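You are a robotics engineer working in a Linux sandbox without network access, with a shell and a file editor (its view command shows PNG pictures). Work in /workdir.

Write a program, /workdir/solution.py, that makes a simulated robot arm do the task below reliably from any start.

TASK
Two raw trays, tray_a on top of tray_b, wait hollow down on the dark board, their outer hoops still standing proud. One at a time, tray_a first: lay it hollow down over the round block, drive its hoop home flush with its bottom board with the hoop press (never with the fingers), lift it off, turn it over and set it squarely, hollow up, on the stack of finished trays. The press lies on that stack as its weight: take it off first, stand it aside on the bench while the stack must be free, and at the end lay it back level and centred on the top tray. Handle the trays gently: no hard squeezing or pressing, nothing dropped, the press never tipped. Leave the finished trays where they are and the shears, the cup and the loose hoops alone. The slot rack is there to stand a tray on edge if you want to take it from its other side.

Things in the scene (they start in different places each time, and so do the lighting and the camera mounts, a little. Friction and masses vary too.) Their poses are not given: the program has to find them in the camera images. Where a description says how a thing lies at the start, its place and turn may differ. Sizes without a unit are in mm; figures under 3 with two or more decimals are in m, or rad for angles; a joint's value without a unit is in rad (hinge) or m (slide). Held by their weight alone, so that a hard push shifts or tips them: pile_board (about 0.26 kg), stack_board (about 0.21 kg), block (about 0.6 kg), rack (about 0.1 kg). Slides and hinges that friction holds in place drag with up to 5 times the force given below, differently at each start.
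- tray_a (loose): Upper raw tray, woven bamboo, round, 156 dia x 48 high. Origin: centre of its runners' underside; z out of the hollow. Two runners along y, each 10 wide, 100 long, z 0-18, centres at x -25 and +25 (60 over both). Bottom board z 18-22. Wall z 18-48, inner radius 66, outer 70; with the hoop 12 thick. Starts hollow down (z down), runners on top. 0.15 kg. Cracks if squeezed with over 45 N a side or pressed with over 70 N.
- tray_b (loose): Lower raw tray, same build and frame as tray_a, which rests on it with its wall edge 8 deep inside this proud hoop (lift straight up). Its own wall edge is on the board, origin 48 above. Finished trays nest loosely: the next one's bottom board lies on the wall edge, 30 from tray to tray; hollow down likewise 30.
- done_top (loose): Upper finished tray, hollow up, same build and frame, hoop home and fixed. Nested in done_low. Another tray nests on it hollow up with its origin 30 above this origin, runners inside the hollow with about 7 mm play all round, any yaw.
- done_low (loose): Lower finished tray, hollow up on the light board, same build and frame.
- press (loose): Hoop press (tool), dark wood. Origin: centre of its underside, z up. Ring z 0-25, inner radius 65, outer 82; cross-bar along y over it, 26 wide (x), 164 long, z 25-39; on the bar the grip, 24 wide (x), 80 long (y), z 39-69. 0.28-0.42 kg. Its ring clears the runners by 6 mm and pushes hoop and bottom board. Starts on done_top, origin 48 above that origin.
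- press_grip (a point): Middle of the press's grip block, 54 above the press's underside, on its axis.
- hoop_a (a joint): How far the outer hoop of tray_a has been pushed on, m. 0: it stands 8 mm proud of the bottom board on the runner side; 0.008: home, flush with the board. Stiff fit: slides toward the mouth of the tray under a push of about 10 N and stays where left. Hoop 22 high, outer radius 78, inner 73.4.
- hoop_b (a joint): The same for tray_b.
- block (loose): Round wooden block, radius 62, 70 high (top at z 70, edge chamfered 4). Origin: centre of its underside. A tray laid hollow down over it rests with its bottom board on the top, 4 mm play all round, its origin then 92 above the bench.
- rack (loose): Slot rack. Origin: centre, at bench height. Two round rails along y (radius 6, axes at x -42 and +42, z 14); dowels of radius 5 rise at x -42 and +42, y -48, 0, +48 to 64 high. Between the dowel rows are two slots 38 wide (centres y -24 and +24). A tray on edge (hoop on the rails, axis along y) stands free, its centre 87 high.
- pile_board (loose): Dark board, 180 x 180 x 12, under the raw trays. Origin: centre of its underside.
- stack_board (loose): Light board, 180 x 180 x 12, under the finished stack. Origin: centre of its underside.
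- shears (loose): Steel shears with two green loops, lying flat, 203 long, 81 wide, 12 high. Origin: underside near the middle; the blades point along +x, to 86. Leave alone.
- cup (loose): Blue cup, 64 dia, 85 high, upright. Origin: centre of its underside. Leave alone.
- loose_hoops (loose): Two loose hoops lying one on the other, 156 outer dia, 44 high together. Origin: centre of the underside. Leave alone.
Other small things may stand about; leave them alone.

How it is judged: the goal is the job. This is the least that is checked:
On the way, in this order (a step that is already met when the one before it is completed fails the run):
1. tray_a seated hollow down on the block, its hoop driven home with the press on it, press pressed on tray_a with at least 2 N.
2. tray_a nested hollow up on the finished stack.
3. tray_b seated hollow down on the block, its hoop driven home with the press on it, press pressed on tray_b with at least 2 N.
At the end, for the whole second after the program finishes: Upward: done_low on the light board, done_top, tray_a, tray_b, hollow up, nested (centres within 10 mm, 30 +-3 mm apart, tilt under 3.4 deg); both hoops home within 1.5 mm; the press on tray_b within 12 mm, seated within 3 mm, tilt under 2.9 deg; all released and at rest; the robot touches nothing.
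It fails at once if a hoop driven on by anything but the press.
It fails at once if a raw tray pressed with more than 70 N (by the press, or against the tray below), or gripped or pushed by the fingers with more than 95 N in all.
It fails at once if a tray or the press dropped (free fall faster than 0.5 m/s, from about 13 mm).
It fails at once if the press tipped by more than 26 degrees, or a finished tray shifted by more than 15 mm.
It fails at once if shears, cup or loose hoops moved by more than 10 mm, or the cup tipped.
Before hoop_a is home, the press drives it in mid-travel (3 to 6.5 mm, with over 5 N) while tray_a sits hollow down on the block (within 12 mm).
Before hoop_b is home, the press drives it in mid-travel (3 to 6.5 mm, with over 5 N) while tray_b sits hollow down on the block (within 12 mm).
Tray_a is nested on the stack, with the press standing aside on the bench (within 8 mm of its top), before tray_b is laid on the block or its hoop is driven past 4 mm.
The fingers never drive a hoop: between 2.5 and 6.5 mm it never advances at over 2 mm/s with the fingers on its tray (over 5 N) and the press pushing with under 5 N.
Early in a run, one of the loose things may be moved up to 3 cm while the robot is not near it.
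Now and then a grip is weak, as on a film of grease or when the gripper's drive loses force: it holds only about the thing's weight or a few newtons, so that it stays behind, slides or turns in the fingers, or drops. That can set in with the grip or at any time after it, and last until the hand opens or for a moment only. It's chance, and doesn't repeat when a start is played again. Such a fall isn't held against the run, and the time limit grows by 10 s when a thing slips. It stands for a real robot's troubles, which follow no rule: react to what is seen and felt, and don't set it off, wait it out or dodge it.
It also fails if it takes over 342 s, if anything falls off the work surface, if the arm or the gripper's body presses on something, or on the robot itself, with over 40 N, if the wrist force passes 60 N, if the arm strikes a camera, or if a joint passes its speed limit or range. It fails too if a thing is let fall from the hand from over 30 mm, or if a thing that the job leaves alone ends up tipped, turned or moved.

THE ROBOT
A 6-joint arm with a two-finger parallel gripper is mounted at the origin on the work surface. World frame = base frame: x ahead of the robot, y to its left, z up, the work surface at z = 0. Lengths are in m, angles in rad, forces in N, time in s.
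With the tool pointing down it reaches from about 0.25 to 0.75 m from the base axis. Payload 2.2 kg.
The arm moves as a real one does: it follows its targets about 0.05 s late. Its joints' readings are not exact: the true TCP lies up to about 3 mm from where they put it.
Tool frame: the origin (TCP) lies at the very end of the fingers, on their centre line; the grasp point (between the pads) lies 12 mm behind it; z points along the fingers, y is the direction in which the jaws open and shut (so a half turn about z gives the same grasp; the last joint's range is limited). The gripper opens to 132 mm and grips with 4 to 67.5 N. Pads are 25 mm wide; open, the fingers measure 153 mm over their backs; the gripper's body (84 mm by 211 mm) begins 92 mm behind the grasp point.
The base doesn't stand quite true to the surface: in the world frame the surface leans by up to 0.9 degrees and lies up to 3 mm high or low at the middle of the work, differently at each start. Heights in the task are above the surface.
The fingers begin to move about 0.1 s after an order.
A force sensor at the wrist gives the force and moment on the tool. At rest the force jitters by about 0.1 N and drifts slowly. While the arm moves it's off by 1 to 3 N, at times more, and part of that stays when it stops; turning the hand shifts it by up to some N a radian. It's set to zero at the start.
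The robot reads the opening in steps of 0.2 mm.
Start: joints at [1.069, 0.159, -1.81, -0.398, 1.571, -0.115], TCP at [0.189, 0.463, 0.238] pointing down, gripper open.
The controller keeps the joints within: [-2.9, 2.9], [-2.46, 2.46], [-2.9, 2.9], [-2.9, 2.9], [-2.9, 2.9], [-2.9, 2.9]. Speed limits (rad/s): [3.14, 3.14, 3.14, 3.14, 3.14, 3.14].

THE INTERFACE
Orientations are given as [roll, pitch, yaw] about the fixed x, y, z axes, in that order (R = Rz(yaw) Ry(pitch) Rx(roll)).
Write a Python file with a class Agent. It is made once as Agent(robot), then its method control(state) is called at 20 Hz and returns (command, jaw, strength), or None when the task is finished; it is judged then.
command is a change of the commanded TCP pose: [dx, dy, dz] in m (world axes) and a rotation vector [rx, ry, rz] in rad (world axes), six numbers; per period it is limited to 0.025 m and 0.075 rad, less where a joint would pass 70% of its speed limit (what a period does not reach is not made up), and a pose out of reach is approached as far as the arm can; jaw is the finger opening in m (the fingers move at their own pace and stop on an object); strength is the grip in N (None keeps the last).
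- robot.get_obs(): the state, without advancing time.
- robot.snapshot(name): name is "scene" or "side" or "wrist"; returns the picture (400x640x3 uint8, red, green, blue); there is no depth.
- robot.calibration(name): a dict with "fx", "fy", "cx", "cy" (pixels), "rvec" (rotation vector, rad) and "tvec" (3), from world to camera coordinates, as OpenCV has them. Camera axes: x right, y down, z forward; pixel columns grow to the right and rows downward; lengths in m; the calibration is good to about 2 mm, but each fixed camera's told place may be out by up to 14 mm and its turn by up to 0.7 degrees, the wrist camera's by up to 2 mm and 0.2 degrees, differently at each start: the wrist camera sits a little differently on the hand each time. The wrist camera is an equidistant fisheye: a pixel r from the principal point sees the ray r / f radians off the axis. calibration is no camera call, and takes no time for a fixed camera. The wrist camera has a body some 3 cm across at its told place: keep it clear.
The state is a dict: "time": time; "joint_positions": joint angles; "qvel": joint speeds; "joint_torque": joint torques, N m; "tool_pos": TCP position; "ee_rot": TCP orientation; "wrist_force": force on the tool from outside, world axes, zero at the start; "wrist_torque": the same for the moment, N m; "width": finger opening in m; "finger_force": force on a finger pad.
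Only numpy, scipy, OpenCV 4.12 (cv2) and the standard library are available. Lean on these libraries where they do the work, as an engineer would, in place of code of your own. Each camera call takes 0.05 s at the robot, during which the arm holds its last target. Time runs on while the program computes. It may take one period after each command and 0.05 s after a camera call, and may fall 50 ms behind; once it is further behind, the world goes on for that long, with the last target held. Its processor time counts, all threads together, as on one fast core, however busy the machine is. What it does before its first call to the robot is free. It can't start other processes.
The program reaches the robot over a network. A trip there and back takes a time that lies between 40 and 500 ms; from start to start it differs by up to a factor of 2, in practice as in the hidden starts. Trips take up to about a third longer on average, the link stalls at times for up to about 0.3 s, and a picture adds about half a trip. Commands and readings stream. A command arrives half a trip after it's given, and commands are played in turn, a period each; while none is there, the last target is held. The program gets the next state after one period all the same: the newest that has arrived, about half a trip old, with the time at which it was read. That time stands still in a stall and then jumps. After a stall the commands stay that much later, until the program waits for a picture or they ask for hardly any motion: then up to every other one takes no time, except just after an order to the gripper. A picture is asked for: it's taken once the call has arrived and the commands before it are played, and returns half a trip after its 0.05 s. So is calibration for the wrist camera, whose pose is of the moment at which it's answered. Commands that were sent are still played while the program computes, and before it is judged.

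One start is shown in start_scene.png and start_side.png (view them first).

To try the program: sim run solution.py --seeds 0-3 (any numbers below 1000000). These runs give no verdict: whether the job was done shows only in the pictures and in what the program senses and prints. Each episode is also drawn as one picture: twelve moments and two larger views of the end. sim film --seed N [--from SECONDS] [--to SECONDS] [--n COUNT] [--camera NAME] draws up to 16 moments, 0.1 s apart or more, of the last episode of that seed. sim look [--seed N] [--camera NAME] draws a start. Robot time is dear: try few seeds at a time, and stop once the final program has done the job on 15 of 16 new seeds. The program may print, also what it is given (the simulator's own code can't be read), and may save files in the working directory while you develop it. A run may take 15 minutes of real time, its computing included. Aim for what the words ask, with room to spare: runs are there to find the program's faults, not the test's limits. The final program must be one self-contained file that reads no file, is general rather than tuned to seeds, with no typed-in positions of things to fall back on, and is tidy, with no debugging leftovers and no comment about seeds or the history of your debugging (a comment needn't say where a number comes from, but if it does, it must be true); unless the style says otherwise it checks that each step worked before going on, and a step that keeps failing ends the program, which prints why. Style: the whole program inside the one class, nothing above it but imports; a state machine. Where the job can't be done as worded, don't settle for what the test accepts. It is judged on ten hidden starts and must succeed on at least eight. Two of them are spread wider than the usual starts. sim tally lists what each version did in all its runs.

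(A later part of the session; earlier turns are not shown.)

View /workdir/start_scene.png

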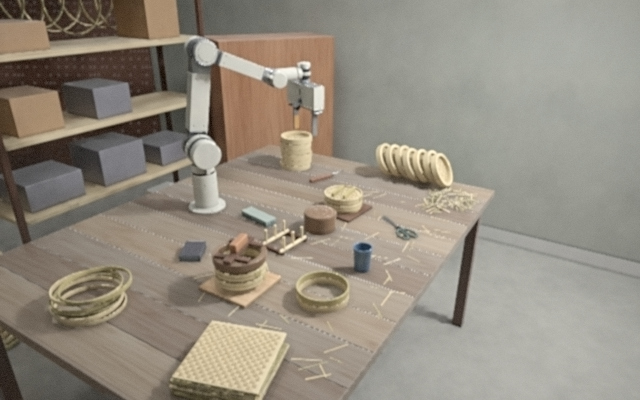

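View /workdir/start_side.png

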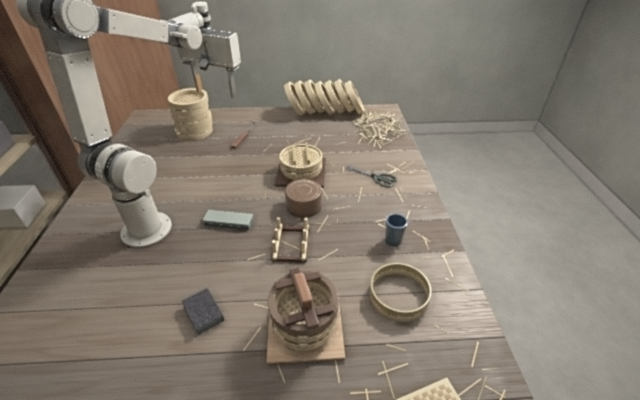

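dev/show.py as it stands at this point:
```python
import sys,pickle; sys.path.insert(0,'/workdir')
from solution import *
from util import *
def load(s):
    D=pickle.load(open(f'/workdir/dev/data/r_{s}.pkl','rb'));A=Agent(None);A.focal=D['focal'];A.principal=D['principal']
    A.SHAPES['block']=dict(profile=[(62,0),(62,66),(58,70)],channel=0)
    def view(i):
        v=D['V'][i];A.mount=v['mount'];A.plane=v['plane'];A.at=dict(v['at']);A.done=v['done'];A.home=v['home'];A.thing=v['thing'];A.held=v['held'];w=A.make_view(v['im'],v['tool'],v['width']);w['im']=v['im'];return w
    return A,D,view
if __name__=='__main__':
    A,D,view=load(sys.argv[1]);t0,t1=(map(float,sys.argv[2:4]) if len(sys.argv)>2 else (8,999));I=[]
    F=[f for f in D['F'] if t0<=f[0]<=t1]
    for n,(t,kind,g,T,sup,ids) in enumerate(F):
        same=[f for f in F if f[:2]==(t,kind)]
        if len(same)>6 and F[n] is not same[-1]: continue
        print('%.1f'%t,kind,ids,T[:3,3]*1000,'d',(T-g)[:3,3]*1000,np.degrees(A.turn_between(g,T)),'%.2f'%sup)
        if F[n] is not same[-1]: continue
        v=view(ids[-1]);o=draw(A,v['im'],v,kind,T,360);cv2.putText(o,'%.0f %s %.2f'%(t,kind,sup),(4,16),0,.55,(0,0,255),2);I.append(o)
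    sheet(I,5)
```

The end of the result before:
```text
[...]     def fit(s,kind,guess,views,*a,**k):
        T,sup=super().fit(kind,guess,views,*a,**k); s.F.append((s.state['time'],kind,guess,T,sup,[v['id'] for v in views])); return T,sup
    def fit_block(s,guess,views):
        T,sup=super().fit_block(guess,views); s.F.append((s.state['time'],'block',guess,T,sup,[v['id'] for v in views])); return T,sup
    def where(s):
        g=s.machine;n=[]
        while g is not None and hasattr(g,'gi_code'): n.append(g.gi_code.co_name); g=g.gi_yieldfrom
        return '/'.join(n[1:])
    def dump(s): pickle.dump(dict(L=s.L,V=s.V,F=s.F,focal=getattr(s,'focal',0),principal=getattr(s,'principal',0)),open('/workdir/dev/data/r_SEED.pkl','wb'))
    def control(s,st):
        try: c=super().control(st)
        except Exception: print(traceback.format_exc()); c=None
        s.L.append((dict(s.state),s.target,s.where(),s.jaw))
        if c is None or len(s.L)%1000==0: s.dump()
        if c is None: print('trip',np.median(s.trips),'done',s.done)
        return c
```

```bash
cd /workdir/dev; cat > t9.py <<'E'
from show import *
for s in (26,19,8,13):
    A,D,view=load(s);print(s)
    last={}
    for t,kind,g,T,sup,ids in D['F']:
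        if kind in('rack','block','stack') and sup>.5 and t>9: last[(round(t,1),kind)]=(T[:3,3]*1000,np.degrees(A.yaw_of(T)).round(1),round(sup,2))
    for k,v in last.items(): print(' ',k,*v)
A,D,view=load(19);I=[]
for t,kind,g,T,sup,ids in D['F']:
    if kind=='press' and t<35:
        print('%.1f'%t,ids,T[:3,3]*1000,np.degrees(A.yaw_of(T)).round(),'%.2f'%sup)
        if sup>.2:
            v=view(ids[-1]);I.append(draw(A,v['im'],v,kind,T,360))
sheet(I,4)
E
python3 t9.py
```

View /workdir/dev/m.png

```text
26
  (43.9, 'block') [478.  161.7  -1.7] -0.0 1.08
  (80.6, 'stack') [514.8 374.9  37.3] 0.2 0.84
  (82.7, 'rack') [ 507.4 -124.5    2.7] 2.0 0.78
  (94.2, 'rack') [ 507.4 -124.8    2. ] 2.0 0.88
  (108.0, 'rack') [ 504.  -126.6   -0.2] 1.9 0.74
  (136.3, 'stack') [514.8 375.7  68.8] -176.4 0.78
  (146.8, 'block') [477.7 161.   -1.7] -0.0 1.13
  (184.1, 'rack') [ 506.4 -125.2    1.6] 1.5 0.77
  (193.6, 'rack') [ 508.2 -123.     3.1] 1.9 0.65
  (222.9, 'stack') [516.9 370.3 100.1] 17.7 0.8
19
  (18.2, 'rack') [468.1 -87.8   0.2] 3.1 0.8
  (18.2, 'block') [ 709.1 -301.8    0. ] -0.0 0.51
  (27.9, 'rack') [468.9 -88.1  -2.2] 3.5 0.8
  (27.9, 'block') [484.6 106.1   0. ] -0.0 0.83
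  (66.4, 'block') [480.6 102.7   0.8] -0.0 1.03
  (105.5, 'stack') [ 523.  -314.    38.5] 0.3 0.94
  (107.0, 'rack') [469.4 -86.1   1.3] 3.3 0.86
  (116.7, 'rack') [466.3 -87.8  -1.7] 3.6 0.72
  (123.8, 'rack') [461.3 -92.1  -2.6] 3.9 0.86
  (134.8, 'block') [484.7 101.9   1.6] -0.0 1.07
  (134.8, 'rack') [461.5 -90.6   1.4] 4.0 0.82
  (143.4, 'block') [480.6 102.9   1.6] -0.0 1.06
  (154.4, 'stack') [ 521.6 -313.8   40.6] 0.2 0.92
  (155.8, 'rack') [459.1 -88.1   0.7] 4.0 0.9
  (170.1, 'rack') [458.8 -90.8  -1.9] 4.1 0.72
  (196.0, 'rack') [480.6 -79.6  -2.7] 14.9 0.58
  (197.3, 'stack') [ 523.6 -320.7   40.4] 0.2 0.97
  (213.2, 'stack') [ 525.4 -320.3   69.3] 17.7 0.98
  (223.9, 'block') [478.9 101.7   1.6] -0.0 1.03
  (273.1, 'rack') [481.  -75.6   0.8] 15.1 0.78
  (289.7, 'stack') [ 525.3 -321.9   69.3] 0.1 0.93
  (305.4, 'stack') [ 526.9 -321.7  100.9] -0.1 0.97
8
  (27.1, 'block') [ 448.5 -129.6    0.2] -0.0 1.03
  (27.1, 'rack') [463.3  55.2   3.4] 171.5 0.84
  (57.6, 'block') [ 449.1 -126.4    0.9] -0.0 0.7
  (95.5, 'stack') [505.6 303.5  41.3] 0.3 0.77
  (107.1, 'stack') [505.5 304.3  43.8] -0.0 0.83
  (121.2, 'rack') [461.5  56.9  -0.6] 171.4 0.63
  (149.3, 'stack') [506.8 303.4  72. ] 172.0 0.79
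  (158.7, 'block') [ 446.6 -126.6    1.7] -0.0 0.62
  (209.1, 'stack') [506.9 303.3  71.7] 0.2 0.83
  (227.1, 'rack') [465.2  55.7   3.1] 171.3 0.84
  (229.1, 'stack') [506.4 303.1  71.6] 0.2 0.8
  (243.4, 'rack') [466.5  58.2   1.9] 171.9 0.73
  (270.2, 'rack') [462.1  55.4   1.3] 174.1 0.59
  (271.2, 'stack') [504.3 328.4  73.1] 0.3 0.79
  (287.5, 'stack') [504.2 327.8 102.6] 0.4 0.8
13
  (42.9, 'block') [ 506.7 -110.2    1.3] -0.0 0.92
  (82.0, 'stack') [ 504.3 -293.3   41.6] 0.6 0.85
  (83.7, 'rack') [481.3  85.1   4.3] 171.7 0.82
  (92.8, 'rack') [483.5  87.5   4. ] 172.1 0.71
  (123.9, 'rack') [480.8  86.3   0.2] 171.9 0.83
  (125.4, 'stack') [ 504.  -295.8   42.5] 0.1 0.83
  (139.5, 'stack') [ 503.4 -296.8   71.8] 0.7 0.88
  (149.0, 'block') [ 507.  -110.9    1.2] -0.0 0.98
  (195.1, 'rack') [480.6  85.    3.3] 171.9 0.85
  (205.7, 'rack') [476.5  84.2   0.7] 171.9 0.59
  (235.2, 'stack') [ 502.3 -297.1  102.9] 172.4 0.87
7.5 [2] [ 535.8 -292.9   91.5] 152.0 0.30
7.5 [0] [384.  323.6  93.6] 159.0 0.29
7.5 [0] [238.  503.1  90.1] 158.0 0.10
7.5 [2] [516.8 -19.2  90.8] 168.0 0.12
7.5 [2] [429.6 156.2  90.5] 76.0 0.13
18.2 [4] [383.  336.9  94.5] 158.0 0.29
18.2 [6] [ 538.1 -286.4   94.2] 154.0 0.30
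18.2 [4] [244.6 526.8  88.5] 164.0 0.12
18.2 [6] [ 398.6 -331.6   92. ] -2.0 0.06
18.2 [6] [500.3   4.   87.6] -178.0 0.14
27.9 [10] [ 523.5 -316.4   91.1] 151.0 0.64
27.9 [8] [383.8 309.9  93.6] 158.0 0.26
27.9 [8] [241.2 492.4  89.3] 164.0 0.08
27.9 [10] [ 401.1 -554.5   91.4] 94.0 0.12
27.9 [8] [226.4 259.9  88.4] 71.0 0.10
31.2 [12] [ 523.4 -315.4   87.2] 151.0 0.79
31.2 [12] [ 523.4 -315.3   87.3] 151.0 0.78
33.2 [13] [ 523.3 -317.2   87.7] 151.0 0.75
33.2 [13] [ 523.3 -317.3   87.7] 151.0 0.74
33.2 [12] [ 523.4 -315.4   87.7] 151.0 0.78
33.2 [13] [ 523.3 -317.2   87.7] 151.0 0.74
34.0 [14] [ 524.8 -315.7   87.5] 151.0 0.74
34.0 [14] [ 524.8 -315.8   87.4] 151.0 0.74
```

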